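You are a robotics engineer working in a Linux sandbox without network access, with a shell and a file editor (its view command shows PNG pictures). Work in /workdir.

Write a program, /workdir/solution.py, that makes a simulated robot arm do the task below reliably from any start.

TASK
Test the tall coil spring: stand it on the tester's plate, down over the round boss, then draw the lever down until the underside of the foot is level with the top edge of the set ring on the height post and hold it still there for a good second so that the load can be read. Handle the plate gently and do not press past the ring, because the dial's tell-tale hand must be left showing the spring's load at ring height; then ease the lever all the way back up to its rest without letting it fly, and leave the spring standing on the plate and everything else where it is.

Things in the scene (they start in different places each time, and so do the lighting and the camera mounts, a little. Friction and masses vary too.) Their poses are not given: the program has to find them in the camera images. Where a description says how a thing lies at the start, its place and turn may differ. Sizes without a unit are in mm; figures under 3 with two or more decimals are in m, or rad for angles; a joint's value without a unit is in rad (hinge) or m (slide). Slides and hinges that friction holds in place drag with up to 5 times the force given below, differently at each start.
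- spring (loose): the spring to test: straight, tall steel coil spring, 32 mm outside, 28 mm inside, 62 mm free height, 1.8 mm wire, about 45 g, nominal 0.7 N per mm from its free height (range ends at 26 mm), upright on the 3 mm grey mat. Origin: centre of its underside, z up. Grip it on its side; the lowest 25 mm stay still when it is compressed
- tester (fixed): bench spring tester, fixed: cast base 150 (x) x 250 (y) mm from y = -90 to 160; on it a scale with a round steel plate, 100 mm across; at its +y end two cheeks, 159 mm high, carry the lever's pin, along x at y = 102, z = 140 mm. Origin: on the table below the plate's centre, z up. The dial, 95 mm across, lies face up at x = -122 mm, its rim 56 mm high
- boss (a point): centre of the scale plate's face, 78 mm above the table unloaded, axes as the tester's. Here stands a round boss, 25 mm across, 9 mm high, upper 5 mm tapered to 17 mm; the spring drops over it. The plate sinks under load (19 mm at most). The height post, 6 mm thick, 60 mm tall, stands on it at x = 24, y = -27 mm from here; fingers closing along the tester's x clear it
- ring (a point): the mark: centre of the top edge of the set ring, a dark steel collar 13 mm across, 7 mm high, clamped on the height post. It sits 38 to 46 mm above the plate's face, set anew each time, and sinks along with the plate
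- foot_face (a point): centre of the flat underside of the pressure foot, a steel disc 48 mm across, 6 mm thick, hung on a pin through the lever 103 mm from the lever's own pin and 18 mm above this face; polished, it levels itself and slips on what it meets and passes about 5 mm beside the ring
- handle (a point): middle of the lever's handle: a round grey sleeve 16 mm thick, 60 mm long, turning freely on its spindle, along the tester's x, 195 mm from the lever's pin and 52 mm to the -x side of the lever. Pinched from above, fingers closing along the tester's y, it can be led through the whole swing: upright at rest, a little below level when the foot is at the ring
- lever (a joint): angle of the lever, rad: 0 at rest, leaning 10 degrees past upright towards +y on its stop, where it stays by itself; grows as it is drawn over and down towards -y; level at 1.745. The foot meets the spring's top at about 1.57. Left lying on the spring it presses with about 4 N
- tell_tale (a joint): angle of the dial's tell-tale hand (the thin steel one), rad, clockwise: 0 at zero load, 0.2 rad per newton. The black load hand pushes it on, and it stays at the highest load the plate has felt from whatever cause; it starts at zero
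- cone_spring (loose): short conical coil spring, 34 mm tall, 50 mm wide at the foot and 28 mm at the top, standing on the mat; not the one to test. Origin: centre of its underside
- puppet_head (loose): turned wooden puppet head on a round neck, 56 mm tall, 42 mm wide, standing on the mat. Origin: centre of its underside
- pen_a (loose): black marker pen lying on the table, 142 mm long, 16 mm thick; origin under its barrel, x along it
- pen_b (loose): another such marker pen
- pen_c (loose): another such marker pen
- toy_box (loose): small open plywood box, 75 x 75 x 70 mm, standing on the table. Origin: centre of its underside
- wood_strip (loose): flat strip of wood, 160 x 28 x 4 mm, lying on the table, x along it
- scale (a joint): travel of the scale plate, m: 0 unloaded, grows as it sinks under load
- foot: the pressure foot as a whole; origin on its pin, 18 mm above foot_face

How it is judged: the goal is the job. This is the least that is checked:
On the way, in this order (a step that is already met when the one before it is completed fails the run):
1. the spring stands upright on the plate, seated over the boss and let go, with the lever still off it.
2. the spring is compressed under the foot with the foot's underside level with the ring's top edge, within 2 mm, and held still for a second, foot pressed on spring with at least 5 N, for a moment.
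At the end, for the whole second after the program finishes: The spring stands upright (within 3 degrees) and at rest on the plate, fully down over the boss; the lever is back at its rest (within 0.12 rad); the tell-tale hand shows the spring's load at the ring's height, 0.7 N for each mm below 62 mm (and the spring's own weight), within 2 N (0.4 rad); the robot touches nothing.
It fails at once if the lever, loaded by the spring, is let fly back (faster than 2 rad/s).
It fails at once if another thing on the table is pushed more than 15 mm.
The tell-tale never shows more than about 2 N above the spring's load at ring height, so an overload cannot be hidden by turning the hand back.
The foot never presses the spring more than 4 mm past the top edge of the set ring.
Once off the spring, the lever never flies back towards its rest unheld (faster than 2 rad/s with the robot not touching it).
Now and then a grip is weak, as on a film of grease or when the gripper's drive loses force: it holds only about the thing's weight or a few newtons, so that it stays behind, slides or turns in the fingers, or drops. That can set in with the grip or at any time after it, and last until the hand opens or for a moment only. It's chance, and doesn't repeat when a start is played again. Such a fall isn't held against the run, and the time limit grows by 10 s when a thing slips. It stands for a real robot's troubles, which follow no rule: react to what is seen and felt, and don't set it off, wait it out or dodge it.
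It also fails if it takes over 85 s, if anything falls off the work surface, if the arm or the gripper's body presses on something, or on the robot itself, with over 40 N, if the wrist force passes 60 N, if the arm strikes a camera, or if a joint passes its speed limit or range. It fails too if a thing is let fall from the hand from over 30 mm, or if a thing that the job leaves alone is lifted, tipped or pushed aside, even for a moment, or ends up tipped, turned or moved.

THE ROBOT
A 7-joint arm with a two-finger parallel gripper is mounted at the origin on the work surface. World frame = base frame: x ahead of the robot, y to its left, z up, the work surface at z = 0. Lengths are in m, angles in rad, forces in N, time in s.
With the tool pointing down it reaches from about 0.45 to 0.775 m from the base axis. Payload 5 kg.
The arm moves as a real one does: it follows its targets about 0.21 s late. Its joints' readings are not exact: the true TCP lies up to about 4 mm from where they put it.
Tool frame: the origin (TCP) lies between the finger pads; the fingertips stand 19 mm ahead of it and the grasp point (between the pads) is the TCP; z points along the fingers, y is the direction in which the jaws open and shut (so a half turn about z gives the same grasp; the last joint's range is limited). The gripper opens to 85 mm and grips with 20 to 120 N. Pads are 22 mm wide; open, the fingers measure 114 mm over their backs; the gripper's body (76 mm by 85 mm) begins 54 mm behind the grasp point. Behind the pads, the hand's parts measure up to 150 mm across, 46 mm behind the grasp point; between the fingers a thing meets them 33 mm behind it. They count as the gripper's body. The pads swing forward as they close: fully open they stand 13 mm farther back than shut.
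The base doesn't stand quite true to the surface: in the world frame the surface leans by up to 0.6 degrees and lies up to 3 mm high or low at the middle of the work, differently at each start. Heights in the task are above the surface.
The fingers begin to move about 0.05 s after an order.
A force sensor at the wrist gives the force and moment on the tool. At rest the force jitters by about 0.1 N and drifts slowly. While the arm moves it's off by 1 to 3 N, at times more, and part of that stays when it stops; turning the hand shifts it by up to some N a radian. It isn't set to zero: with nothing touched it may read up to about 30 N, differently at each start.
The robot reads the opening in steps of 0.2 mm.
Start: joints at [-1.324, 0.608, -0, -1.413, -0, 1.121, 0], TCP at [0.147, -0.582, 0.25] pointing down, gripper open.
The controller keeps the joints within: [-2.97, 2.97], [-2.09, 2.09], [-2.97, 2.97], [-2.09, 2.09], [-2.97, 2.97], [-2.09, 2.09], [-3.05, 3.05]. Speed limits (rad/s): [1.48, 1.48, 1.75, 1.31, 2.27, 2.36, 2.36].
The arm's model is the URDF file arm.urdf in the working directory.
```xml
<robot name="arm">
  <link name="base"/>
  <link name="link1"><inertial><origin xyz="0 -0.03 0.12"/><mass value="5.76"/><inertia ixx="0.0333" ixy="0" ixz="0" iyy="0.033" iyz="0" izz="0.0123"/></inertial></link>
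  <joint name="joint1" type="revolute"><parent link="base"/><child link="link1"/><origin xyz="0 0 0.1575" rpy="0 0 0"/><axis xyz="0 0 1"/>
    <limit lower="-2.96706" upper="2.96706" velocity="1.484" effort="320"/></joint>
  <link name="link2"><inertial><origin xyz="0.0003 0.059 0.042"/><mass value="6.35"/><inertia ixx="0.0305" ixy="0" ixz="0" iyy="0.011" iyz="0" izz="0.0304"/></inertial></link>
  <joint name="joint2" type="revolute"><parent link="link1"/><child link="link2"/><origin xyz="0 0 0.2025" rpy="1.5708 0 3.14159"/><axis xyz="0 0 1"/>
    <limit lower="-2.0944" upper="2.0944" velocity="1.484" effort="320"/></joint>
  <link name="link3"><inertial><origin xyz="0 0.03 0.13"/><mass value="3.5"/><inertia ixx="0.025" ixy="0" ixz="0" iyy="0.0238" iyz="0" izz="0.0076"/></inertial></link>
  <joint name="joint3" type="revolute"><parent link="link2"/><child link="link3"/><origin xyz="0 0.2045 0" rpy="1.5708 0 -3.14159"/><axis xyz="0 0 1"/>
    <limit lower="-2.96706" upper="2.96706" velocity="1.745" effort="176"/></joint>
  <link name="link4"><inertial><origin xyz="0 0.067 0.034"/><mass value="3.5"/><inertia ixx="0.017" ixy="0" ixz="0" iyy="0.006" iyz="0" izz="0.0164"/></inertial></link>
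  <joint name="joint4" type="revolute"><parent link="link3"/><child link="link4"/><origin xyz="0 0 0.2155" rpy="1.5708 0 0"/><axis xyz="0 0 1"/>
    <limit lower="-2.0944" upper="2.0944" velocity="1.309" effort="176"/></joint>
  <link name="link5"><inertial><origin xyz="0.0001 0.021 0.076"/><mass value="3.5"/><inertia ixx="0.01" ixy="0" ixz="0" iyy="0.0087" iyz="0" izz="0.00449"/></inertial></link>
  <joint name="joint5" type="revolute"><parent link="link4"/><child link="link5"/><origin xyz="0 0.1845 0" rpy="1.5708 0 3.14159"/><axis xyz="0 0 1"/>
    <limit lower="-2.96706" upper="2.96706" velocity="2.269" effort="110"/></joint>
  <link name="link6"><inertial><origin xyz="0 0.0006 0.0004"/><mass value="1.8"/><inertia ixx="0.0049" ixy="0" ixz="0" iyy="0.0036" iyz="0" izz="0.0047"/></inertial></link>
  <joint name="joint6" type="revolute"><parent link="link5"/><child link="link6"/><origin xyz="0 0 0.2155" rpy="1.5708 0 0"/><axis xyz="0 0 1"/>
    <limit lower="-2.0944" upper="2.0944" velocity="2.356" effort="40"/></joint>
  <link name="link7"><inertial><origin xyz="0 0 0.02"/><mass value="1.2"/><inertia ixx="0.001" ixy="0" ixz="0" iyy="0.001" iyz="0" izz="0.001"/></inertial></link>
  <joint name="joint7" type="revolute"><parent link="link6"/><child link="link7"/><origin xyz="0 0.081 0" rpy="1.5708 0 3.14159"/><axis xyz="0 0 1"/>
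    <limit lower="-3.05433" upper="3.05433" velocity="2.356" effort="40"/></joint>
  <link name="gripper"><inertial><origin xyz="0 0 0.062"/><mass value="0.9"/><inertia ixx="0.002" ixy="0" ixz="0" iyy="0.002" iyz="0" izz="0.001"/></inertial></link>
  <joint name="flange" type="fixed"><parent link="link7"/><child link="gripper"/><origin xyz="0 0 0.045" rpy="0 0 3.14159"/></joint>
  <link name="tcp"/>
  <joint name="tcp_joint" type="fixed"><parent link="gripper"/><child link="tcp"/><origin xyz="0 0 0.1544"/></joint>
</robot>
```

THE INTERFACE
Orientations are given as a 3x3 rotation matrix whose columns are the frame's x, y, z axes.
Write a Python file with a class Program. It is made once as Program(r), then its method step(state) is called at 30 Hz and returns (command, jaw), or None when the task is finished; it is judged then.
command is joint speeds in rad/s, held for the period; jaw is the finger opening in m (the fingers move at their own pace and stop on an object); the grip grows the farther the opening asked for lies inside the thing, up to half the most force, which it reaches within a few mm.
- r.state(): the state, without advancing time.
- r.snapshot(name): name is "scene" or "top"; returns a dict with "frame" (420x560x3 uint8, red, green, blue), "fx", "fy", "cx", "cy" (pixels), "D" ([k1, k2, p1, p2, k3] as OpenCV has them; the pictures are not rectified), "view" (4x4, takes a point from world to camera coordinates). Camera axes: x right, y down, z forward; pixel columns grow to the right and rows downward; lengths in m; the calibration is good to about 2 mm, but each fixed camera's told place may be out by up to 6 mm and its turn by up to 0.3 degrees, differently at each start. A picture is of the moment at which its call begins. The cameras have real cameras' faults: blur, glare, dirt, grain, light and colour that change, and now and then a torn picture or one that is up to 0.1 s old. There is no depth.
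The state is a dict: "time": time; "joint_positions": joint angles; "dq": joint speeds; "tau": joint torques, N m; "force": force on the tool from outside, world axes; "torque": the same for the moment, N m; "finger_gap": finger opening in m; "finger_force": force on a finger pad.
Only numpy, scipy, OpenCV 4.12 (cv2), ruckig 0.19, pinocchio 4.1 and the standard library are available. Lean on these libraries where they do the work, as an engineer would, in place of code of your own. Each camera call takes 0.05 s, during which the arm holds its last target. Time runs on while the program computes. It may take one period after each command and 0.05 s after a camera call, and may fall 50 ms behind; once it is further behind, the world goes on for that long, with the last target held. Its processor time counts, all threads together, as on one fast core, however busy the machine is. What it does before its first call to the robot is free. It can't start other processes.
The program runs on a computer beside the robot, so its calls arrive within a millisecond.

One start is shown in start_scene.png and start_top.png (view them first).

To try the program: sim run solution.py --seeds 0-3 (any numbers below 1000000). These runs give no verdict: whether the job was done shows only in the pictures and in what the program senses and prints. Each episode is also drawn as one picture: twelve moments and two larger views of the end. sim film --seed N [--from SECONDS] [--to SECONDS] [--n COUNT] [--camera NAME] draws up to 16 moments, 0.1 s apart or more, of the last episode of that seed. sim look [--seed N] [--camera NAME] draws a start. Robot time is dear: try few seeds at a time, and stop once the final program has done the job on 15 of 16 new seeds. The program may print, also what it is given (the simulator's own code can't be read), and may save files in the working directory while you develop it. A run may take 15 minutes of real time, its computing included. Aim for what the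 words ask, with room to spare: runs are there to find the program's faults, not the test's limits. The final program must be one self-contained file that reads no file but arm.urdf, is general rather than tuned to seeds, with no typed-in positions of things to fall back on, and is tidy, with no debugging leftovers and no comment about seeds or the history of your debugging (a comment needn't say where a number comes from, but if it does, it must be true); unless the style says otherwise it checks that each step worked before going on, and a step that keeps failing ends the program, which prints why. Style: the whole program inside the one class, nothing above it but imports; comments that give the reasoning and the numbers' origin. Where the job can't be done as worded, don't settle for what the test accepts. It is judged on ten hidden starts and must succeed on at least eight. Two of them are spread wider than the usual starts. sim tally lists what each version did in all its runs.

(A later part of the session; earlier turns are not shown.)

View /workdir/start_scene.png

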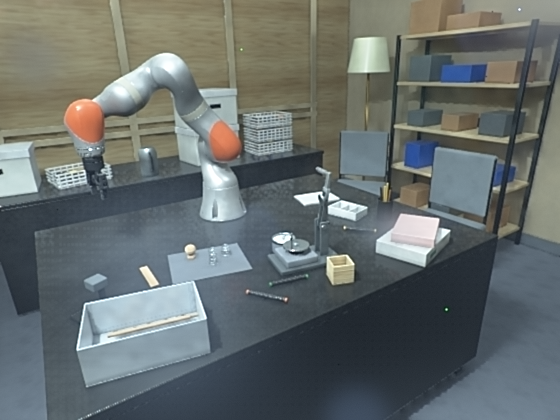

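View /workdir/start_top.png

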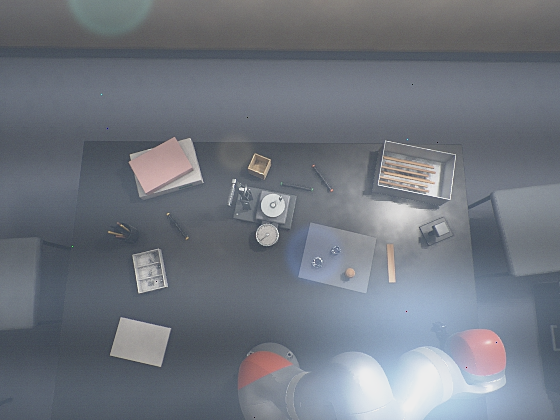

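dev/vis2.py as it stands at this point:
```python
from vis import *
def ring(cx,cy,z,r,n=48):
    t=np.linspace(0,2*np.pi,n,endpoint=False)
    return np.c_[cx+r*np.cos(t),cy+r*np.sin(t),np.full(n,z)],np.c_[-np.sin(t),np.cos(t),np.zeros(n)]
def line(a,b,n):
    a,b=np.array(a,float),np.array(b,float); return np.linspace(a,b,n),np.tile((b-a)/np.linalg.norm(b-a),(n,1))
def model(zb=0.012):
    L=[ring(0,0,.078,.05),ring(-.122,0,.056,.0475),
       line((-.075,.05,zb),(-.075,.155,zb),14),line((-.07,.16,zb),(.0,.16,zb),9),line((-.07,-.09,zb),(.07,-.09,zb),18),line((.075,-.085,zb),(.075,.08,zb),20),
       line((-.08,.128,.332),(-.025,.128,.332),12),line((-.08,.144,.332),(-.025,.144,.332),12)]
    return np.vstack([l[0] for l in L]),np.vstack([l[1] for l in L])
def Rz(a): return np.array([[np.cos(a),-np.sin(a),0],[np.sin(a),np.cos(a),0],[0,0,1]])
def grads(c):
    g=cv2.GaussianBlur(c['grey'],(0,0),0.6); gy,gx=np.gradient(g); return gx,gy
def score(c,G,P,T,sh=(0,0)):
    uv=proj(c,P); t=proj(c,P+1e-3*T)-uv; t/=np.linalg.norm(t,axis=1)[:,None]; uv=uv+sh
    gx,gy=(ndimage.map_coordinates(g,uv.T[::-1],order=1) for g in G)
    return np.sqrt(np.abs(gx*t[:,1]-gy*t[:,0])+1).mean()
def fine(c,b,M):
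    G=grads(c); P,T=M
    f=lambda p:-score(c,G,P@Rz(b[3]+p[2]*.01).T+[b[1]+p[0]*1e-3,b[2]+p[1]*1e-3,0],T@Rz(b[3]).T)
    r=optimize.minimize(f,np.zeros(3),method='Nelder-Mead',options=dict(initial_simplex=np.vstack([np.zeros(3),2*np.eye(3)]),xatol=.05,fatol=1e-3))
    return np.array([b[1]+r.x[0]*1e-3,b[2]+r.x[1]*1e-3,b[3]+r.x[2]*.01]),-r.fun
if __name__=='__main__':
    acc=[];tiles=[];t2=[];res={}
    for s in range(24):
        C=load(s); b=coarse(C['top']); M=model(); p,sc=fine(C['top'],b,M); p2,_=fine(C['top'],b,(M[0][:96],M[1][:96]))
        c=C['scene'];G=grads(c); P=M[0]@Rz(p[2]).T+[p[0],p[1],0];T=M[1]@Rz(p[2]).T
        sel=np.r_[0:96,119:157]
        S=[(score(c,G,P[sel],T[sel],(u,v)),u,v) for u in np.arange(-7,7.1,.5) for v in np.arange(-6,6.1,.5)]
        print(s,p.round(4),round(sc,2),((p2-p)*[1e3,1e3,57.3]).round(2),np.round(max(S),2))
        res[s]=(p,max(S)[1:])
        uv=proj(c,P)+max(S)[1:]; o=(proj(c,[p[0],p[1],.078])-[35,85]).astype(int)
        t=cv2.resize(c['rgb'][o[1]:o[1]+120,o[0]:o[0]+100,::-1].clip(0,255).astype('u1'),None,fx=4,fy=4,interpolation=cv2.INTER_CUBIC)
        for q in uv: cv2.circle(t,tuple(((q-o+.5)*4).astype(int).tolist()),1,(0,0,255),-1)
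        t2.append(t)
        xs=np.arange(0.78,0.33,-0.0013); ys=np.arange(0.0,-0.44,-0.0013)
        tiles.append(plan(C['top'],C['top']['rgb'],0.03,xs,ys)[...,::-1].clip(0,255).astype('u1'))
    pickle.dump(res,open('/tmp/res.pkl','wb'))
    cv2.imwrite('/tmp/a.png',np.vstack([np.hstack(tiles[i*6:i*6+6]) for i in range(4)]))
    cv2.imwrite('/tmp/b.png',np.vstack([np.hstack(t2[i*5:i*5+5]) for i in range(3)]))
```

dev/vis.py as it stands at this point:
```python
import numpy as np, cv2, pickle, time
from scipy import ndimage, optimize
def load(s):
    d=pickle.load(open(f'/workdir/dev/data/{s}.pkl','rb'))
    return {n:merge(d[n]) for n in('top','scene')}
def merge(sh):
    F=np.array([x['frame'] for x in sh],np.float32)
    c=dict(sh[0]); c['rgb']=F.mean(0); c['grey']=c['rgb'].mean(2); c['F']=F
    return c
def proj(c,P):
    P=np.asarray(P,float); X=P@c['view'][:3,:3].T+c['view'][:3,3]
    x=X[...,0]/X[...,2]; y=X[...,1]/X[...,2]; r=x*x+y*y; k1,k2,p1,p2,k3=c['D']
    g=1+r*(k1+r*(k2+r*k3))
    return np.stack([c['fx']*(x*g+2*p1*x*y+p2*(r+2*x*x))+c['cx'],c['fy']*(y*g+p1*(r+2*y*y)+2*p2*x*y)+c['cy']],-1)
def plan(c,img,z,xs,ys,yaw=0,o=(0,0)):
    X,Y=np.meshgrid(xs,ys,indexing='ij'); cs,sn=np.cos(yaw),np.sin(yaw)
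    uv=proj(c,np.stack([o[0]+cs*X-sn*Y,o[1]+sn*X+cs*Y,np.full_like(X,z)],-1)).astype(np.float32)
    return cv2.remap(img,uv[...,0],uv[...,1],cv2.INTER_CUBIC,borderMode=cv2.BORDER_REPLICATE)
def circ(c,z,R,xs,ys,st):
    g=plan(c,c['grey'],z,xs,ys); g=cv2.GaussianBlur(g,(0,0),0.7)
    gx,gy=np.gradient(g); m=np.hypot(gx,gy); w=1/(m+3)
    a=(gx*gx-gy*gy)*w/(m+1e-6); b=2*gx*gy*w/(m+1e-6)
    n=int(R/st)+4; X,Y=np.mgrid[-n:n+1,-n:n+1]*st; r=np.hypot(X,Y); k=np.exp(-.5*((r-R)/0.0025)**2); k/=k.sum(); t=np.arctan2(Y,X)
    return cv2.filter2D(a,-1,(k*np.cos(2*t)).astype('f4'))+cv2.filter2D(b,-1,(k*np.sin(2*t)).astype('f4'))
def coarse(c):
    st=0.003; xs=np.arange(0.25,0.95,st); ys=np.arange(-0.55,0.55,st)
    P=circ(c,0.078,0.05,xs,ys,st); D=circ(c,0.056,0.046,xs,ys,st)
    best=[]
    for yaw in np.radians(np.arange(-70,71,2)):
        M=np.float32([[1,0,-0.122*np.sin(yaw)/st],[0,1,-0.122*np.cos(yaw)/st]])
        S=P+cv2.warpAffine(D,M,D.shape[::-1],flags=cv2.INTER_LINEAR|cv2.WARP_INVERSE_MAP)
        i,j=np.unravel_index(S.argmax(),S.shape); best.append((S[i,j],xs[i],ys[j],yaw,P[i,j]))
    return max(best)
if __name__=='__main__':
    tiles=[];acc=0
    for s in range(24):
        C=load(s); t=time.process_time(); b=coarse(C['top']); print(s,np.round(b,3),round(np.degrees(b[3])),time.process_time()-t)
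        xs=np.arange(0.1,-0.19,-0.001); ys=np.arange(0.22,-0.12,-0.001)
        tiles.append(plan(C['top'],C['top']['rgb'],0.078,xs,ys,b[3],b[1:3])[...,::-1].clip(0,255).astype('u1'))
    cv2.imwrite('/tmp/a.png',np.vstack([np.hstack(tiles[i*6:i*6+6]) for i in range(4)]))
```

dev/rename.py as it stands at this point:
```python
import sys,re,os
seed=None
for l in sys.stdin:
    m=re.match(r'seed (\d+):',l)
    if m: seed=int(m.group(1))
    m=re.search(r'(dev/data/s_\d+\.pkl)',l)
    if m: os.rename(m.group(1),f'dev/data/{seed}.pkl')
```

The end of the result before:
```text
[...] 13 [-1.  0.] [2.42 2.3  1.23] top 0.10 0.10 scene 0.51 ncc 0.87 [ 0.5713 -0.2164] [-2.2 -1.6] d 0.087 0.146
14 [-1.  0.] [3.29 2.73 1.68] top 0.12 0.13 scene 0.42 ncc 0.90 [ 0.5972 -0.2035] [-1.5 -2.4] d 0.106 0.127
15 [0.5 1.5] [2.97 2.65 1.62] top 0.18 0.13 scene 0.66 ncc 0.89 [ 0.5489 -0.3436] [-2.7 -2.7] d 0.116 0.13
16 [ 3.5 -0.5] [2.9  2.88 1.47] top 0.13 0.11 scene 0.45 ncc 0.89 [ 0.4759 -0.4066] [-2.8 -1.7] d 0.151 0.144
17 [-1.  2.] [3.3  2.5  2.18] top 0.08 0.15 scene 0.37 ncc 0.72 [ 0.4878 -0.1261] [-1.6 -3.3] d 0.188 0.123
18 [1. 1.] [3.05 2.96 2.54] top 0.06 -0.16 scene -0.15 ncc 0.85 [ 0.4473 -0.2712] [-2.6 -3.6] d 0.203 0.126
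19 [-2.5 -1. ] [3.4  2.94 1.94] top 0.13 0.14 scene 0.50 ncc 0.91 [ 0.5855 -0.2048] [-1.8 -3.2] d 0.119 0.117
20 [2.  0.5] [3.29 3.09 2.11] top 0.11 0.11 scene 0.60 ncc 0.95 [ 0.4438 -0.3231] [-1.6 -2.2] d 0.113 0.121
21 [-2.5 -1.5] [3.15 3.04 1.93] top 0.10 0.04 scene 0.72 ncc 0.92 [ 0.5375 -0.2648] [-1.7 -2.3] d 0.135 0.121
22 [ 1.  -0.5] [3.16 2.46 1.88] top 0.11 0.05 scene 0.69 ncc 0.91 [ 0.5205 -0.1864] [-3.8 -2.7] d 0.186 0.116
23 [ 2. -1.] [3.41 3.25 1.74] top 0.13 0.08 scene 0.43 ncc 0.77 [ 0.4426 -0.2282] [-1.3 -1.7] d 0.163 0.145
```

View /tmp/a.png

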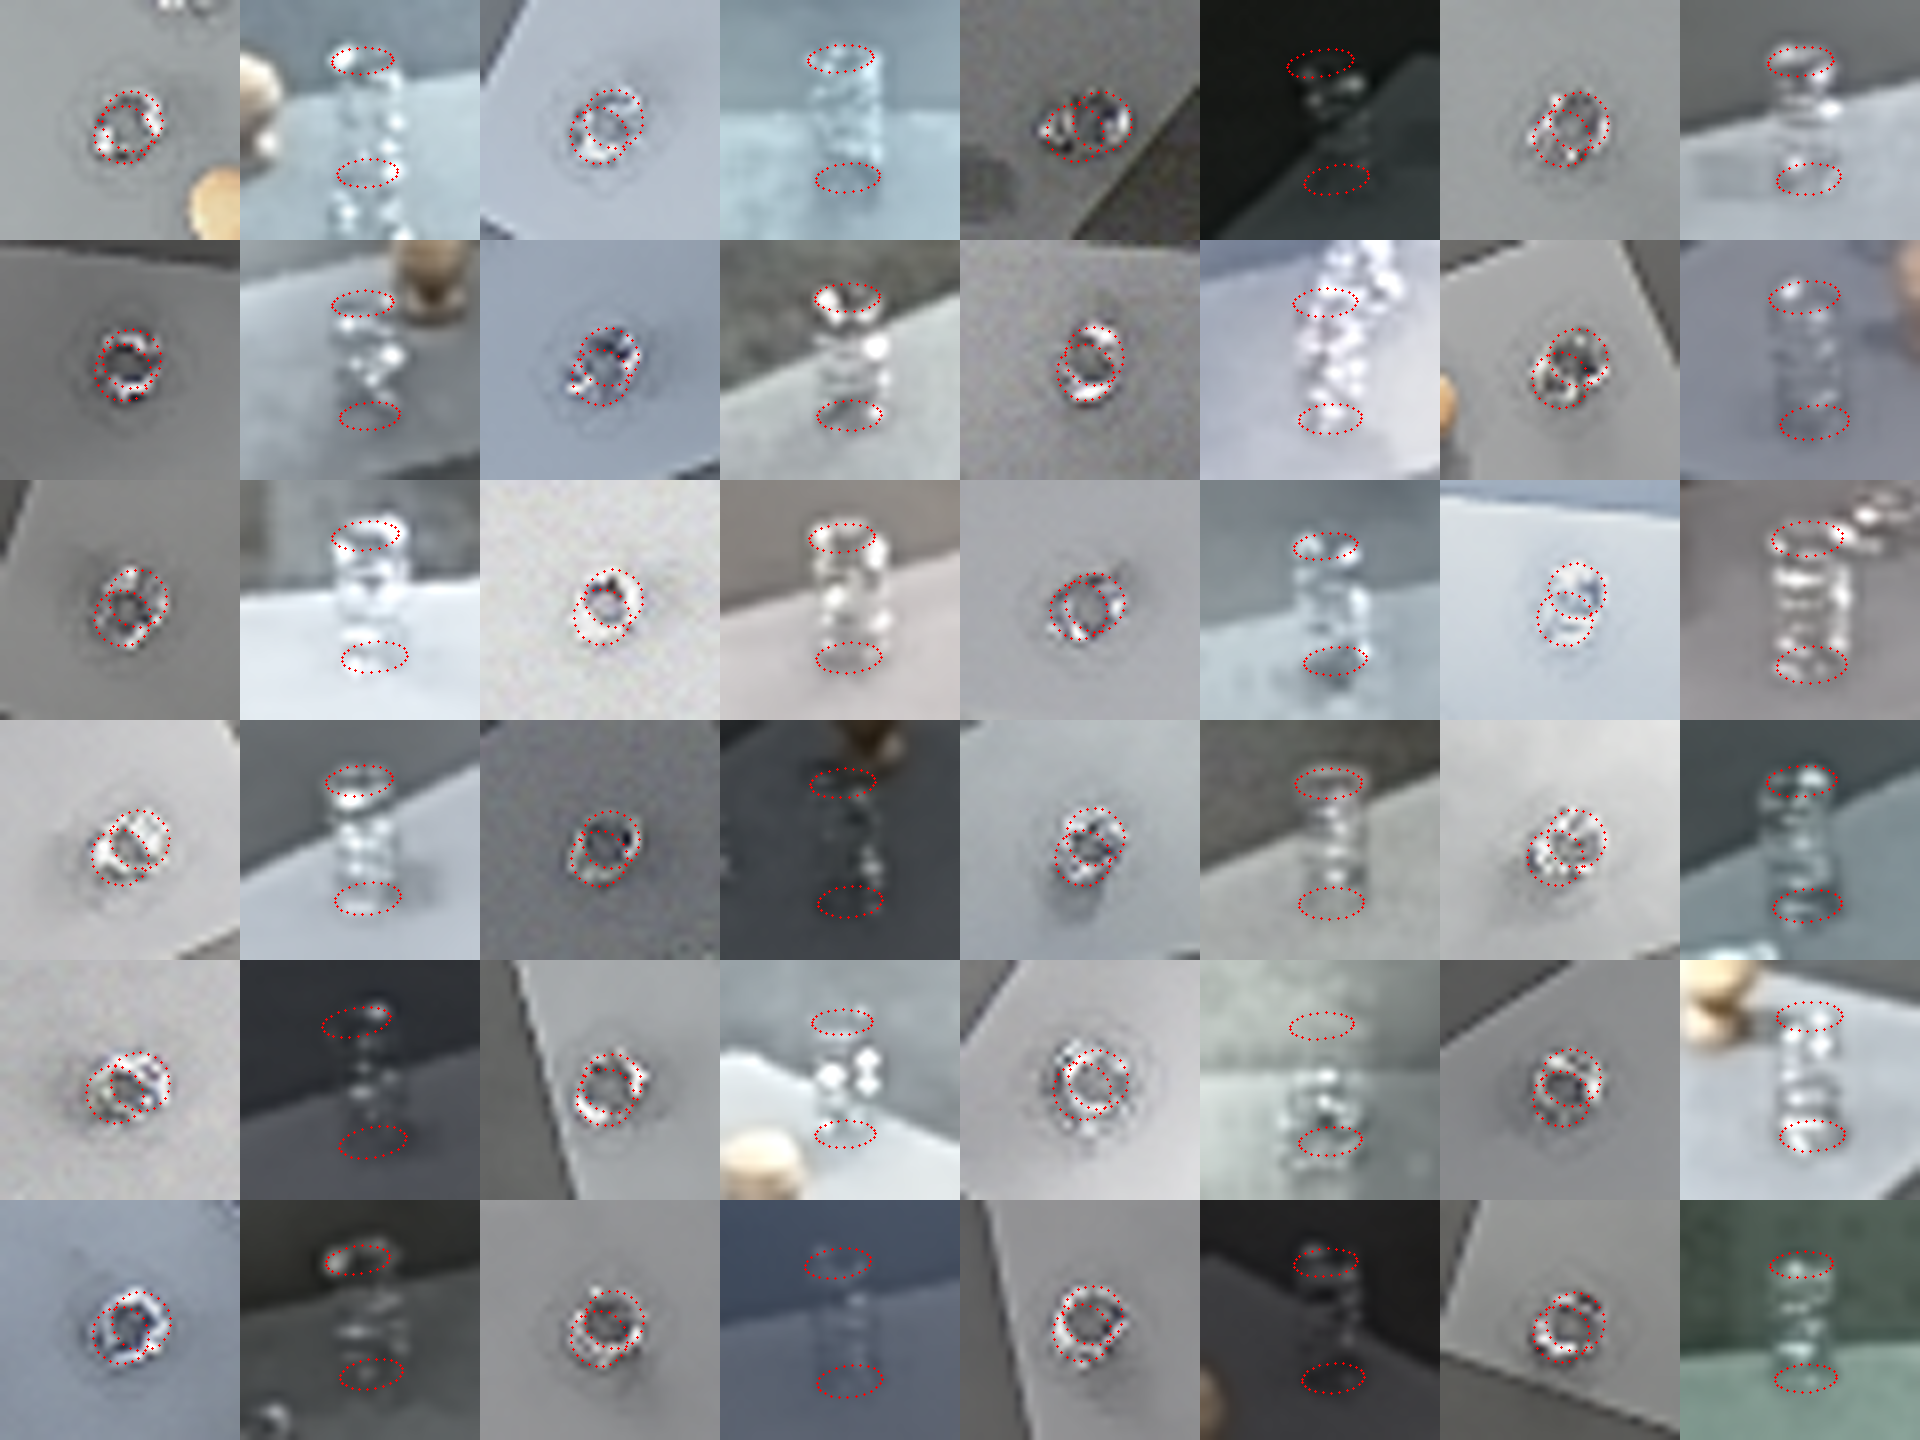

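```bash
cd /workdir; cat > dev/part_head.py <<'E'
import cv2
import numpy as np
import pinocchio as pin
from scipy import ndimage, optimize
from scipy.spatial.transform import Rotation


class Program:
    DT = 1 / 30
    PLATE_Z = 0.078
    POST = np.array([0.024, -0.027, 0.0])
    MAT_HALF = (0.120, 0.145)
    SPEED_LIMIT = np.array([1.48, 1.48, 1.75, 1.31, 2.27, 2.36, 2.36])
    JOINT_LIMIT = np.array([2.97, 2.09, 2.97, 2.09, 2.97, 2.09, 3.05])

    class Failure(Exception):
        """A step that could not be made to work."""

    def __init__(self, r):
        cv2.setNumThreads(1)
        self.r = r
        self.model = pin.buildModelFromUrdf("arm.urdf")
        self.data = self.model.createData()
        self.tcp = self.model.getFrameId("tcp")
        self.job = self.run()
        self.jaw = 0.085
        self.q = None

    def step(self, state):
        self.state = state
        if self.q is None:
            self.q = np.array(state["joint_positions"], float)
            self.p, self.R = self.forward(self.q)
        try:
            q = next(self.job)
        except StopIteration:
            return None
        top = 0.9 * self.SPEED_LIMIT
        speed = np.clip((q - self.q) / self.DT, -top, top)
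        self.q = self.q + speed * self.DT
        return speed, self.jaw

    # ---- kinematics and motion

    @staticmethod
    def turn(axis, angle):
        return Rotation.from_euler(axis, angle).as_matrix()

    def forward(self, q):
        pin.framesForwardKinematics(self.model, self.data, q)
        pose = self.data.oMf[self.tcp]
        return pose.translation.copy(), pose.rotation.copy()

    def inverse(self, p, R, q):
        q = q.copy()
        free = [0, 1, 3, 4, 5, 6]
        for _ in range(40):
            p_now, R_now = self.forward(q)
            error = np.r_[p - p_now, pin.log3(R @ R_now.T)]
            if np.abs(error).max() < 1e-6:
                break
            J = pin.computeFrameJacobian(self.model, self.data, q, self.tcp, pin.LOCAL_WORLD_ALIGNED)[:, free]
            dq = J.T @ np.linalg.solve(J @ J.T + 1e-6 * np.eye(6), error)
            q[free] += dq / max(1.0, np.abs(dq).max() / 0.3)
        if np.abs(error).max() > 1e-3 or (np.abs(q) > self.JOINT_LIMIT - 0.02).any():
            raise self.Failure(f"the point {np.round(p, 3)} is out of reach")
        return q

    def here(self):
        return self.forward(np.asarray(self.state["joint_positions"]))[0]

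    def aim(self, p, R=None):
        R = self.R if R is None else R
        q = self.inverse(p, R, self.q)
        self.p, self.R = np.array(p, float), R
        return q

    def down(self, yaw):
        return self.turn("z", yaw) @ np.diag([-1.0, 1.0, -1.0])

    def ease(self, duration):
        n = max(2, int(np.ceil(duration / self.DT)))
        t = np.arange(1, n + 1) / n
        return t - np.sin(2 * np.pi * t) / (2 * np.pi)

    def move(self, p, R=None, speed=0.25, joint=False):
        R = self.R if R is None else R
        p0, R0, q0 = self.p, self.R, self.q.copy()
        q1 = self.inverse(p, R, q0)
        length = np.linalg.norm(p - p0)
        share = (np.abs(q1 - q0) / self.SPEED_LIMIT).max()
        duration = max(length / speed, 2.5 * share, 2.0 * np.sqrt(length), 0.25)
        spin = pin.log3(R @ R0.T)
        for s in self.ease(duration):
            yield q0 + s * (q1 - q0) if joint else self.aim(p0 + s * (p - p0), pin.exp3(s * spin) @ R0)
        self.p, self.R = np.array(p, float), R

    def wait(self, duration):
        log = []
        for _ in range(max(1, round(duration / self.DT))):
            yield self.q
            log.append(np.r_[self.here(), self.state["force"]])
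        mean = np.mean(log, axis=0)
        return mean[:3], mean[3:]

    # ---- vision

    def picture(self, name, count):
        shots = [self.r.snapshot(name) for _ in range(count)]
        frames = np.array([s["frame"] for s in shots], np.float32)
        cam = dict(shots[0], rgb=frames.mean(axis=0), shift=np.zeros(2))
        cam["grey"] = cam["rgb"].mean(axis=2)
        cam["slope"] = np.gradient(cv2.GaussianBlur(cam["grey"], (0, 0), 0.6))
        cam["glint"] = np.maximum(cv2.cornerMinEigenVal(cam["grey"], 2, 3), 0) ** 0.25
        cam["glint"] = cv2.blur(cam["glint"], (2, 2), anchor=(0, 0))
        return cam

    @staticmethod
    def project(cam, points):
        local = np.asarray(points) @ cam["view"][:3, :3].T + cam["view"][:3, 3]
        x, y = local[..., 0] / local[..., 2], local[..., 1] / local[..., 2]
        k1, k2, p1, p2, k3 = cam["D"]
        r2 = x * x + y * y
        gain = 1 + r2 * (k1 + r2 * (k2 + r2 * k3))
        u = x * gain + 2 * p1 * x * y + p2 * (r2 + 2 * x * x)
        v = y * gain + 2 * p2 * x * y + p1 * (r2 + 2 * y * y)
        return np.stack([cam["fx"] * u + cam["cx"], cam["fy"] * v + cam["cy"]], -1) + cam["shift"]

    def placed(self, points, pose):
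        return points @ self.turn("z", pose[2]).T + [pose[0], pose[1], 0.0]

    def plan_view(self, cam, image, grid, z):
        uv = self.project(cam, grid + [0.0, 0.0, z]).astype(np.float32)
        return cv2.remap(image, uv[..., 0], uv[..., 1], cv2.INTER_CUBIC, borderMode=cv2.BORDER_REPLICATE)

    @staticmethod
    def grid(xs, ys):
        return np.stack(np.meshgrid(xs, ys, [0.0], indexing="ij"), -1)[:, :, 0]

    @staticmethod
    def circle(x, z, radius, n=48):
        t = np.linspace(0, 2 * np.pi, n + 1)
        points = np.c_[x + radius * np.cos(t), radius * np.sin(t), np.full(n + 1, z)]
        return np.stack([points[:-1], points[1:]], 1)

    @staticmethod
    def line(a, b, z, n):
        points = np.linspace([*a, z], [*b, z], n + 1)
        return np.stack([points[:-1], points[1:]], 1)

    def mat_edges(self, n=20):
        w, h = self.MAT_HALF
        corners = [(-w, -h), (w, -h), (w, h), (-w, h)]
        return np.vstack([self.line(corners[i - 1], corners[i], 0.003, n) for i in range(4)])

    def disc_edges(self):
        return np.vstack([self.circle(0.0, self.PLATE_Z, 0.050), self.circle(-0.122, 0.056, 0.0475)])

    def edge_score(self, cam, edges, shifts=np.zeros(2)):
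        uv = self.project(cam, edges)
        along = uv[:, 1] - uv[:, 0]
        along /= np.linalg.norm(along, axis=1, keepdims=True)
        at = uv.mean(axis=1) + shifts[..., None, :]
        dv, du = (ndimage.map_coordinates(g, [at[..., 1], at[..., 0]], order=1) for g in cam["slope"])
        return np.sqrt(np.abs(du * along[:, 1] - dv * along[:, 0]) + 1).mean(axis=-1)

    @staticmethod
    def climb(score, start, steps):
        simplex = np.vstack([np.zeros(len(start)), np.eye(len(start))])
        best = optimize.minimize(lambda u: -score(start + u * steps), simplex[0], method="Nelder-Mead",
                                 options=dict(initial_simplex=simplex, xatol=0.03, fatol=1e-3))
        return start + best.x * steps, -best.fun

    def fit_edges(self, cam, edges, pose):
        return self.climb(lambda u: self.edge_score(cam, self.placed(edges, u)), np.array(pose),
                          np.array([0.002, 0.002, 0.02]))[0]

    def roundness(self, cam, grid, cell, z, radius):
        gx, gy = np.gradient(cv2.GaussianBlur(self.plan_view(cam, cam["grey"], grid, z), (0, 0), 0.7))
        size = np.hypot(gx, gy)
        weight = 1 / ((size + 3) * (size + 1e-6))
        n = int(radius / cell) + 4
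        x, y = np.mgrid[-n:n + 1, -n:n + 1] * cell
        rim = np.exp(-0.5 * ((np.hypot(x, y) - radius) / 0.0025) ** 2)
        rim, twice = rim / rim.sum(), 2 * np.arctan2(y, x)
        return (cv2.filter2D((gx * gx - gy * gy) * weight, -1, rim * np.cos(twice))
                + cv2.filter2D(2 * gx * gy * weight, -1, rim * np.sin(twice)))

    def find_tester(self, top):
        cell = 0.003
        grid = self.grid(np.arange(0.2, 0.95, cell), np.arange(-0.6, 0.6, cell))
        plate = self.roundness(top, grid, cell, self.PLATE_Z, 0.050)
        dial = self.roundness(top, grid, cell, 0.056, 0.046)
        found = []
        for yaw in np.radians(np.arange(-70, 71, 2)):
            slide = np.float32([[1, 0, 0.122 * np.sin(yaw) / cell], [0, 1, 0.122 * np.cos(yaw) / cell]])
            both = plate + cv2.warpAffine(dial, slide, dial.shape[::-1])
            at = np.unravel_index(both.argmax(), both.shape)
            found.append((both[at], *grid[at][:2], yaw))
        score, *pose = max(found)
        if score < 0.8:
            return None
        base = [((-0.075, 0.05), (-0.075, 0.155), 14), ((-0.07, 0.16), (0.0, 0.16), 9),
                ((-0.07, -0.09), (0.07, -0.09), 18), ((0.075, -0.085), (0.075, 0.08), 20)]
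        edges = [self.disc_edges()] + [self.line(a, b, 0.018, n) for a, b, n in base]
        edges += [self.line((-0.08, y), (-0.025, y), 0.332, 12) for y in (0.128, 0.144)]
        return self.fit_edges(top, np.vstack(edges), pose)

    def find_mat(self, top):
        cell, pad, n = 0.005, 40, 10
        grid = self.grid(np.arange(0.2, 0.9, cell), np.arange(-0.75, 0.6, cell))
        gx, gy = np.gradient(cv2.GaussianBlur(self.plan_view(top, top["grey"], grid, 0.003), (0, 0), 1.0))
        size = np.hypot(gx, gy) + 2
        gx, gy = np.pad(gx / size, pad), np.pad(gy / size, pad)
        found = []
        for yaw in np.radians(np.arange(-90, 90, 3)):
            total = np.zeros(size.shape, np.float32)
            for side in self.placed(self.mat_edges(n), (0, 0, yaw)).reshape(4, n, 2, 3):
                along = (side[0, 1] - side[0, 0]) / np.linalg.norm(side[0, 1] - side[0, 0])
                inward = float(along[0]) * gy - float(along[1]) * gx
                for i, j in np.round(side.mean(axis=1)[:, :2] / cell).astype(int) + pad:
                    total += inward[i:i + size.shape[0], j:j + size.shape[1]]
            at = np.unravel_index(total.argmax(), total.shape)
            found.append((total[at] / (4 * n), *grid[at][:2], yaw))
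        score, *pose = max(found)
        return self.fit_edges(top, self.mat_edges(), pose) if score > 0.45 else None

    @staticmethod
    def coil(r_foot, r_top, height):
        s, t = (a.ravel() for a in np.meshgrid(np.linspace(0, 1, 12), np.arange(24) * np.pi / 12))
        radius = r_foot + s * (r_top - r_foot)
        return np.c_[radius * np.cos(t), radius * np.sin(t), s * height]

    def likeness(self, cam, points, centre, reach):
        corner = np.round(self.project(cam, centre)).astype(int) - reach
        n = 2 * reach + 1
        uv = self.project(cam, points) - corner
        spread = np.exp(-0.5 * ((np.arange(n) - uv[..., None]) / 0.9) ** 2)
        drawn = np.sqrt(spread[:, 1].T @ spread[:, 0])
        seen = cam["glint"][corner[1]:corner[1] + n, corner[0]:corner[0] + n]
        inside = np.hypot(*np.mgrid[-reach:reach + 1, -reach:reach + 1]) <= reach
        return np.corrcoef(drawn[inside], seen[inside])[0, 1]

    def find_spring(self, top, scene, mat):
        cell, (w, h) = 0.002, self.MAT_HALF
        grid = self.placed(self.grid(np.arange(-w, w, cell), np.arange(-h, h, cell)), mat)
        disc = (np.hypot(*np.mgrid[-9:10, -9:10]) <= 9).astype(np.float32)
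        warm = cv2.filter2D(self.plan_view(top, top["rgb"][..., 0] - top["rgb"][..., 2], grid, 0.038), -1, disc)
        glint = cv2.filter2D(self.plan_view(top, top["glint"], grid, 0.025), -1, disc)
        spots = [grid[np.unravel_index(warm.argmax(), warm.shape)]]
        for _ in range(2):
            glint[np.linalg.norm(grid - spots[-1], axis=2) < 0.042] = 0
            spots.append(grid[np.unravel_index(glint.argmax(), glint.shape)])
        shapes = self.coil(0.015, 0.015, 0.062), self.coil(0.024, 0.013, 0.034)
        fits = {}
        for i in (1, 2):
            centre = spots[i] + [0, 0, 0.025]
            for k, shape in enumerate(shapes):
                xy, above = self.climb(lambda u: self.likeness(top, shape + [*u, 0.003], centre, 10),
                                       spots[i][:2], np.full(2, 0.003))
                fits[i, k] = xy, above, self.likeness(scene, shape + [*xy, 0.003], centre, 13)
        vote = sum(sign * (3 * fits[key][1] + fits[key][2])
                   for key, sign in (((1, 0), 1), ((2, 1), 1), ((1, 1), -1), ((2, 0), -1)))
        tall = 1 if vote > 0 else 2
        self.dbg = vote, [[round(float(v),2) for v in fits[k][1:]] for k in fits]
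        if abs(vote) < 0.1 or fits[tall, 0][1] < 0.5:
            return None
        return fits[tall, 0][0], [spots[0][:2], fits[3 - tall, 1][0]]

    def survey(self):
        for count in (6, 12, 20):
            top, scene = self.picture("top", count), self.picture("scene", count)
            tester, mat = self.find_tester(top), self.find_mat(top)
            if tester is None or mat is None:
                continue
            edges = np.vstack([self.placed(self.disc_edges(), tester), self.placed(self.mat_edges(), mat)])
            shifts = self.grid(np.arange(-7, 7.1, 0.5), np.arange(-6, 6.1, 0.5)).reshape(-1, 3)[:, :2]
            scene["shift"] = shifts[self.edge_score(scene, edges, shifts).argmax()]
            found = self.find_spring(top, scene, mat)
            if found is not None:
                self.top, self.scene, self.tester, self.mat = top, scene, tester, mat
                self.spring, self.others = found
                return
        raise self.Failure("the tester, the mat or the tall spring cannot be made out in the pictures")
E
cat > dev/tvis.py <<'E'
import sys,pickle,time,numpy as np,glob,os
os.chdir('/workdir')
src=open(sys.argv[1]).read()
if 'def run' not in src: src+='\n    def run(self): yield 0\n'
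g={};exec(src,g)
class R:
    def __init__(s,d): s.d=d; s.i={'top':0,'scene':0}
    def snapshot(s,n): s.i[n]+=1; return s.d[n][s.i[n]%8]
for s in sorted(int(os.path.basename(f)[:-4]) for f in glob.glob('dev/data/*.pkl')):
    d=pickle.load(open(f'dev/data/{s}.pkl','rb')); P=g['Program'](R(d)); t=time.process_time(); P.survey()
    print(s,P.tester.round(4),P.spring.round(4),P.scene['shift'],getattr(P,'dbg',''),P.r.i['top'],round(time.process_time()-t,2))
print(P.forward(d['state']['joint_positions']))
E
OMP_NUM_THREADS=1 OPENBLAS_NUM_THREADS=1 python3 dev/tvis.py dev/part_head.py
```

```text
0 [ 0.6698 -0.0156 -0.245 ] [ 0.4566 -0.1866] [-1.  -3.5] (np.float64(0.6671814428500151), [[0.88, 0.47], [0.76, 0.13], [0.86, 0.72], [0.89, 0.61]]) 6 0.32
1 [ 0.5417  0.0233 -0.1727] [ 0.5042 -0.2573] [-2.5  2. ] (np.float64(1.325029999282366), [[0.9, 0.79], [0.8, 0.39], [0.83, 0.34], [0.88, 0.8]]) 6 0.27
2 [ 0.6053  0.0815 -0.2134] [ 0.3988 -0.4263] [-0.5 -0.5] (np.float64(1.0967284481556119), [[0.81, 0.78], [0.75, 0.26], [0.83, 0.44], [0.83, 0.8]]) 6 0.29
3 [ 0.5732  0.0457 -0.2043] [ 0.5266 -0.2768] [1.  1.5] (np.float64(1.0692805948979975), [[0.9, 0.79], [0.85, 0.28], [0.8, 0.62], [0.87, 0.83]]) 6 0.28
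4 [ 0.668   0.0504 -0.213 ] [ 0.4689 -0.1569] [ 0. -2.] (np.float64(0.9425477243992488), [[0.91, 0.73], [0.81, 0.41], [0.86, 0.7], [0.92, 0.83]]) 6 0.29
5 [ 0.5752  0.1446 -0.1402] [ 0.55   -0.1902] [-1.  0.] (np.float64(0.8278910442040459), [[0.84, 0.81], [0.76, 0.3], [0.87, 0.57], [0.9, 0.55]]) 6 0.29
6 [ 0.554   0.0716 -0.0538] [ 0.538  -0.1781] [ 0.5 -0.5] (np.float64(1.051609580616852), [[0.87, 0.81], [0.76, 0.37], [0.83, 0.44], [0.85, 0.71]]) 6 0.27
7 [ 0.5409  0.1545 -0.1363] [ 0.5952 -0.2905] [ 1.  -1.5] (np.float64(1.5111715253817546), [[0.91, 0.73], [0.76, 0.26], [0.76, 0.46], [0.84, 0.83]]) 6 0.27
8 [ 0.6183  0.0645 -0.1472] [ 0.5647 -0.2661] [1.5 2. ] (np.float64(-0.9871043507612502), [[0.85, 0.31], [0.85, 0.4], [0.91, 0.75], [0.82, 0.14]]) 6 0.24
9 [ 0.5152  0.1812 -0.1583] [ 0.5393 -0.216 ] [-1. -1.] (np.float64(1.1737625541675447), [[0.83, 0.86], [0.67, 0.39], [0.87, 0.49], [0.87, 0.73]]) 6 0.29
10 [ 0.5339  0.1498 -0.179 ] [ 0.4286 -0.2755] [1. 0.] (np.float64(1.1979023620007574), [[0.88, 0.77], [0.8, 0.4], [0.78, 0.37], [0.83, 0.8]]) 6 0.3
11 [ 0.6078  0.1391 -0.1675] [ 0.6798 -0.2077] [-1.   1.5] (np.float64(-1.077116167015793), [[0.89, 0.32], [0.92, 0.63], [0.91, 0.84], [0.84, 0.37]]) 6 0.31
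12 [ 0.5634  0.0032 -0.2178] [ 0.5001 -0.3179] [-0.5  2. ] (np.float64(1.1176906787227372), [[0.9, 0.89], [0.76, 0.46], [0.83, 0.51], [0.86, 0.7]]) 6 0.32
13 [0.5539 0.1059 0.1144] [ 0.571  -0.2161] [-1.  0.] (np.float64(-0.8456726183154766), [[0.86, 0.59], [0.83, 0.82], [0.88, 0.77], [0.74, 0.46]]) 6 0.25
14 [0.6533 0.171  0.1768] [ 0.5976 -0.2036] [-1.  0.] (np.float64(0.9219170204929501), [[0.93, 0.8], [0.82, 0.48], [0.85, 0.54], [0.88, 0.74]]) 6 0.25
15 [ 0.5381  0.2153 -0.2297] [ 0.548 -0.344] [0.5 1.5] (np.float64(1.1178575548090102), [[0.9, 0.71], [0.82, 0.28], [0.85, 0.46], [0.9, 0.76]]) 6 0.24
16 [ 0.5408  0.073  -0.0208] [ 0.4752 -0.4063] [ 3.5 -0.5] (np.float64(0.8535781401790614), [[0.91, 0.72], [0.82, 0.4], [0.88, 0.53], [0.9, 0.73]]) 6 0.22
17 [ 0.5795  0.1699 -0.065 ] [ 0.4882 -0.1273] [-1.  2.] (np.float64(0.9283957674583969), [[0.86, 0.77], [0.8, 0.6], [0.78, 0.49], [0.85, 0.83]]) 6 0.28
18 [ 0.6184  0.0855 -0.2027] [ 0.3525 -0.4291] [1. 1.] (np.float64(1.0144302889620596), [[0.86, 0.77], [0.73, 0.42], [0.85, 0.66], [0.89, 0.79]]) 6 0.26
19 [0.6199 0.1267 0.1935] [ 0.5859 -0.2059] [-2.5 -1. ] (np.float64(1.0078926911416475), [[0.92, 0.83], [0.83, 0.47], [0.81, 0.6], [0.87, 0.82]]) 6 0.32
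20 [0.6505 0.0244 0.0145] [ 0.4445 -0.3234] [2.  0.5] (np.float64(1.0000504738352012), [[0.93, 0.74], [0.85, 0.29], [0.85, 0.62], [0.89, 0.82]]) 6 0.27
21 [ 0.6145  0.0765 -0.2104] [ 0.5379 -0.2652] [-2.5 -1.5] (np.float64(-0.9732446670400119), [[0.85, 0.33], [0.88, 0.76], [0.89, 0.86], [0.88, 0.43]]) 6 0.31
22 [0.6035 0.1915 0.0763] [ 0.5185 -0.1871] [ 1.  -0.5] (np.float64(0.863463256419287), [[0.94, 0.81], [0.89, 0.31], [0.87, 0.65], [0.87, 0.87]]) 6 0.27
23 [ 0.5393  0.0858 -0.2038] [ 0.4433 -0.2278] [ 2. -1.] (np.float64(-0.7288783244515824), [[0.89, 0.46], [0.9, 0.74], [0.86, 0.86], [0.8, 0.63]]) 6 0.29
(array([ 0.14657569, -0.58180422,  0.25031773]), array([[ 2.44300675e-01, -9.69699531e-01, -1.17223308e-06],
       [-9.69699531e-01, -2.44300675e-01,  1.62948174e-05],
       [-1.60874541e-05, -2.84412102e-06, -1.00000000e+00]]))
```

```bash
cd /workdir; sed -i 's/np.diag(\[-1.0, 1.0, -1.0\])/np.diag([1.0, -1.0, -1.0])/' dev/part_head.py; mkdir -p dev/logs
cat > dev/logger.py <<'E'

import pickle as _pk, time as _tm, inspect as _in
_Base = Program
class Program(_Base):
    def __init__(s, r):
        s._log=[]; s._pics=[]
        class Tap:
            def snapshot(_, n):
                x=r.snapshot(n); s._pics.append((s._log[-1]['time'] if s._log else 0,n,x)); return x
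            def state(_): return r.state()
        super().__init__(Tap()); s._fn='dev/logs/s_%d.pkl'%(_tm.time()*1e6); print(s._fn)
    def step(s, st):
        try: out=super().step(st)
        except Exception:
            s._dump(); raise
        names=[]; g=s.job
        while g is not None and hasattr(g,'gi_code'):
            names.append(g.gi_code.co_name); g=g.gi_yieldfrom
        s._log.append(dict(st,qt=s.q.copy(),pt=s.forward(s.q)[0],p=s.here(),R=s.R.copy(),jaw=s.jaw,where='/'.join(names[1:])))
        if out is None:
            for i in range(4): s.r.snapshot('top'); s.r.snapshot('scene')
        if out is None or len(s._log)%600==0: s._dump()
        return out
    def _dump(s):
        _pk.dump(dict(log=s._log,pics=s._pics,vars={k:v for k,v in vars(s).items() if isinstance(v,(float,np.ndarray))}),open(s._fn,'wb'))
E
cat > dev/go.sh <<'E'
#!/bin/bash
# go.sh file seeds
cd /workdir; cat $1 dev/logger.py > dev/run.py
sim run dev/run.py --seeds $2 $3 | tee /tmp/o.txt
python3 - <<'P'
import re,os
for l in open('/tmp/o.txt'):
    m=re.match(r'seed (\d+):',l)
    if m: seed=int(m.group(1))
    m=re.search(r'(dev/logs/s_\d+\.pkl)',l)
    if m and os.path.exists(m.group(1)): os.rename(m.group(1),f'dev/logs/{seed}.pkl')
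P
E
chmod +x dev/go.sh
cat > dev/plot.py <<'E'
import sys,pickle,numpy as np,cv2
def load(s):
    d=pickle.load(open(f'/workdir/dev/logs/{s}.pkl','rb')); L=d['log']
    A={k:np.array([l[k] for l in L]) for k in L[0]}; A['vars']=d['vars']; A['pics']=d['pics']; return A
def panel(t,Y,title,W=1800,H=230,marks=()):
    im=np.full((H,W,3),255,'u1'); Y=np.asarray(Y).reshape(len(t),-1); lo,hi=Y.min(),Y.max(); pad=(hi-lo)*.06+1e-9; lo-=pad;hi+=pad
    fx=lambda x:(60+(x-t.min())/(t.max()-t.min())*(W-70)); fy=lambda y:H-16-(y-lo)/(hi-lo)*(H-20)
    def ticks(a,b,n):
        s=10**np.floor(np.log10((b-a)/n)); s*=min(k for k in(1,2,5,10) if (b-a)/(s*k)<=n); return np.arange(np.ceil(a/s)*s,b,s)
    for y in ticks(lo,hi,8): cv2.line(im,(60,int(fy(y))),(W,int(fy(y))),(225,)*3); cv2.putText(im,'%.4g'%round(y,6),(2,int(fy(y))+4),0,.4,(0,0,0))
    for x in ticks(t.min(),t.max(),30): cv2.line(im,(int(fx(x)),0),(int(fx(x)),H-16),(225,)*3); cv2.putText(im,'%.4g'%x,(int(fx(x))-8,H-3),0,.4,(0,0,0))
    for k,c in zip(range(Y.shape[1]),[(0,0,220),(0,150,0),(220,0,0),(0,0,0),(200,0,200),(0,160,200),(150,150,0)]):
        cv2.polylines(im,[np.c_[fx(t),fy(Y[:,k])].astype('i4')],False,c,1,cv2.LINE_AA)
    cv2.putText(im,title,(70,14),0,.5,(0,0,0)); return im
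if __name__=='__main__':
    A=load(sys.argv[1]); t=A['time']; a,b=(float(sys.argv[2]),float(sys.argv[3])) if len(sys.argv)>2 else (0,999); m=(t>=a)&(t<=b); t=t[m]
    yaw=A['vars']['tester'][2]; Rz=np.array([[np.cos(yaw),-np.sin(yaw),0],[np.sin(yaw),np.cos(yaw),0],[0,0,1]])
    o=np.r_[A['vars']['tester'][:2],0]
    P=((A['p']-o)@Rz*1e3)[m]
    cv2.imwrite('/tmp/p.png',np.vstack([panel(t,(A['force'][m]-A['force'][m][0])@Rz,'force tester axes xyz=rgb',H=330),panel(t,(A['torque'][m]-A['torque'][m][0])@Rz,'torque'),panel(t,P-(P[0] if a else 0),'pos mm from %s'%P[0].round(1)),panel(t,((A['p']-A['pt'])@Rz*1e3)[m].clip(-4,4),'p - target mm'),panel(t,np.c_[A['finger_gap']*1e3,A['jaw']*1e3,A['finger_force']][m],'gap, jaw, finger force')]))
    w=A['where'][m]; print([(round(float(t[i]),1),str(w[i])) for i in range(len(t)) if i==0 or w[i]!=w[i-1]])
E
cp dev/part_head.py dev/e1.py; cat >> dev/e1.py <<'E'

    def at(self,x,y,z): return self.placed(np.array([x,y,z]),self.tester)
    def creep(self,d,v,dist,thr):
        _,f0=yield from self.wait(0.3)
        p0=self.p.copy(); s=0
        while s<dist:
            s+=v*self.DT; yield self.aim(p0+d*s)
            if (f0-self.state['force'])@d>thr: break
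    def pinch(self):
        _,f0=yield from self.wait(0.5)
        while self.jaw>0.002:
            self.jaw-=0.03*self.DT; yield self.q
            if abs((self.state['force']-f0)@self.R[:,1])>1.5: break
        g=self.state['finger_gap']; f=(self.state['force']-f0)@self.R[:,1]
        yield from self.wait(0.4)
        print('pinch',g,f,self.state['finger_gap'])
        self.jaw=0.04
        yield from self.wait(0.3)
        return self.p+self.R[:,1]*np.sign(f)*(g/2-0.003)
    def run(self):
        self.survey(); yaw=self.tester[2]; X,Y=self.down(yaw+np.pi/2),self.down(yaw)
        self.jaw=0.008
        yield from self.move(self.at(-.04,.019,.2),X,speed=.5,joint=True)
        yield from self.move(self.at(-.04,.019,.078+.019+.012))
        yield from self.wait(0.5)
        yield from self.creep(np.array([0,0,-1.]),0.008,0.025,4)
        yield from self.wait(0.8)
        z=self.here()[2]+0.003
        for i in range(3):
            yield from self.move(self.p+[0,0,.002]); yield from self.wait(0.7)
        yield from self.move(self.p+[0,0,.075])
        self.jaw=0.04
        yield from self.move(self.at(.024,-.027,self.p[2]))
        yield from self.move(self.at(.024,-.027,z+.051))
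        p=yield from self.pinch()
        yield from self.move(p,Y)
        p=yield from self.pinch()
        yield from self.move(p); self.jaw=0.0085
        print(p-self.at(.024,-.027,z))
        yield from self.wait(0.5)
        yield from self.creep(np.array([0,0,-1.]),0.008,0.022,4)
        yield from self.wait(0.8)
        for i in range(3):
            yield from self.move(self.p+[0,0,.002]); yield from self.wait(0.7)
E
dev/go.sh dev/e1.py 3; python3 dev/plot.py 3 3.5 99
```

View /tmp/p.png

```text
seed 3: ran (26.21 s, 0.11 s of it while the program computed)
  peaks (forces smoothed over 0.04 s; joint_speed as a share of its limit): {'wrist_N': 7.48, 'joint_speed': 0.78}
  printed:
    dev/logs/s_1799215040777026.pkl
    pinch 0.011316 -3.511963300907236 0.010004
    pinch 0.008364 -5.098759856807246 0.007052
    [-0.00236286  0.00169676  0.051     ]
seed 3 drawn, picture: /workdir/pics/film_27_3.png
1 run
[(3.5, 'move'), (3.8, 'wait'), (4.3, 'creep/wait'), (4.6, 'creep'), (6.6, 'wait'), (7.4, 'move'), (7.7, 'wait'), (8.4, 'move'), (8.6, 'wait'), (9.3, 'move'), (9.6, 'wait'), (10.3, 'move'), (11.8, 'pinch/wait'), (12.3, 'pinch'), (13.3, 'pinch/wait'), (14.0, 'move'), (15.6, 'pinch/wait'), (16.1, 'pinch'), (17.2, 'pinch/wait'), (17.9, 'move'), (18.2, 'wait'), (18.7, 'creep/wait'), (19.0, 'creep'), (20.8, 'wait'), (21.6, 'move'), (21.9, 'wait'), (22.6, 'move'), (22.8, 'wait'), (23.5, 'move'), (23.8, 'wait'), (24.5, '')]
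```

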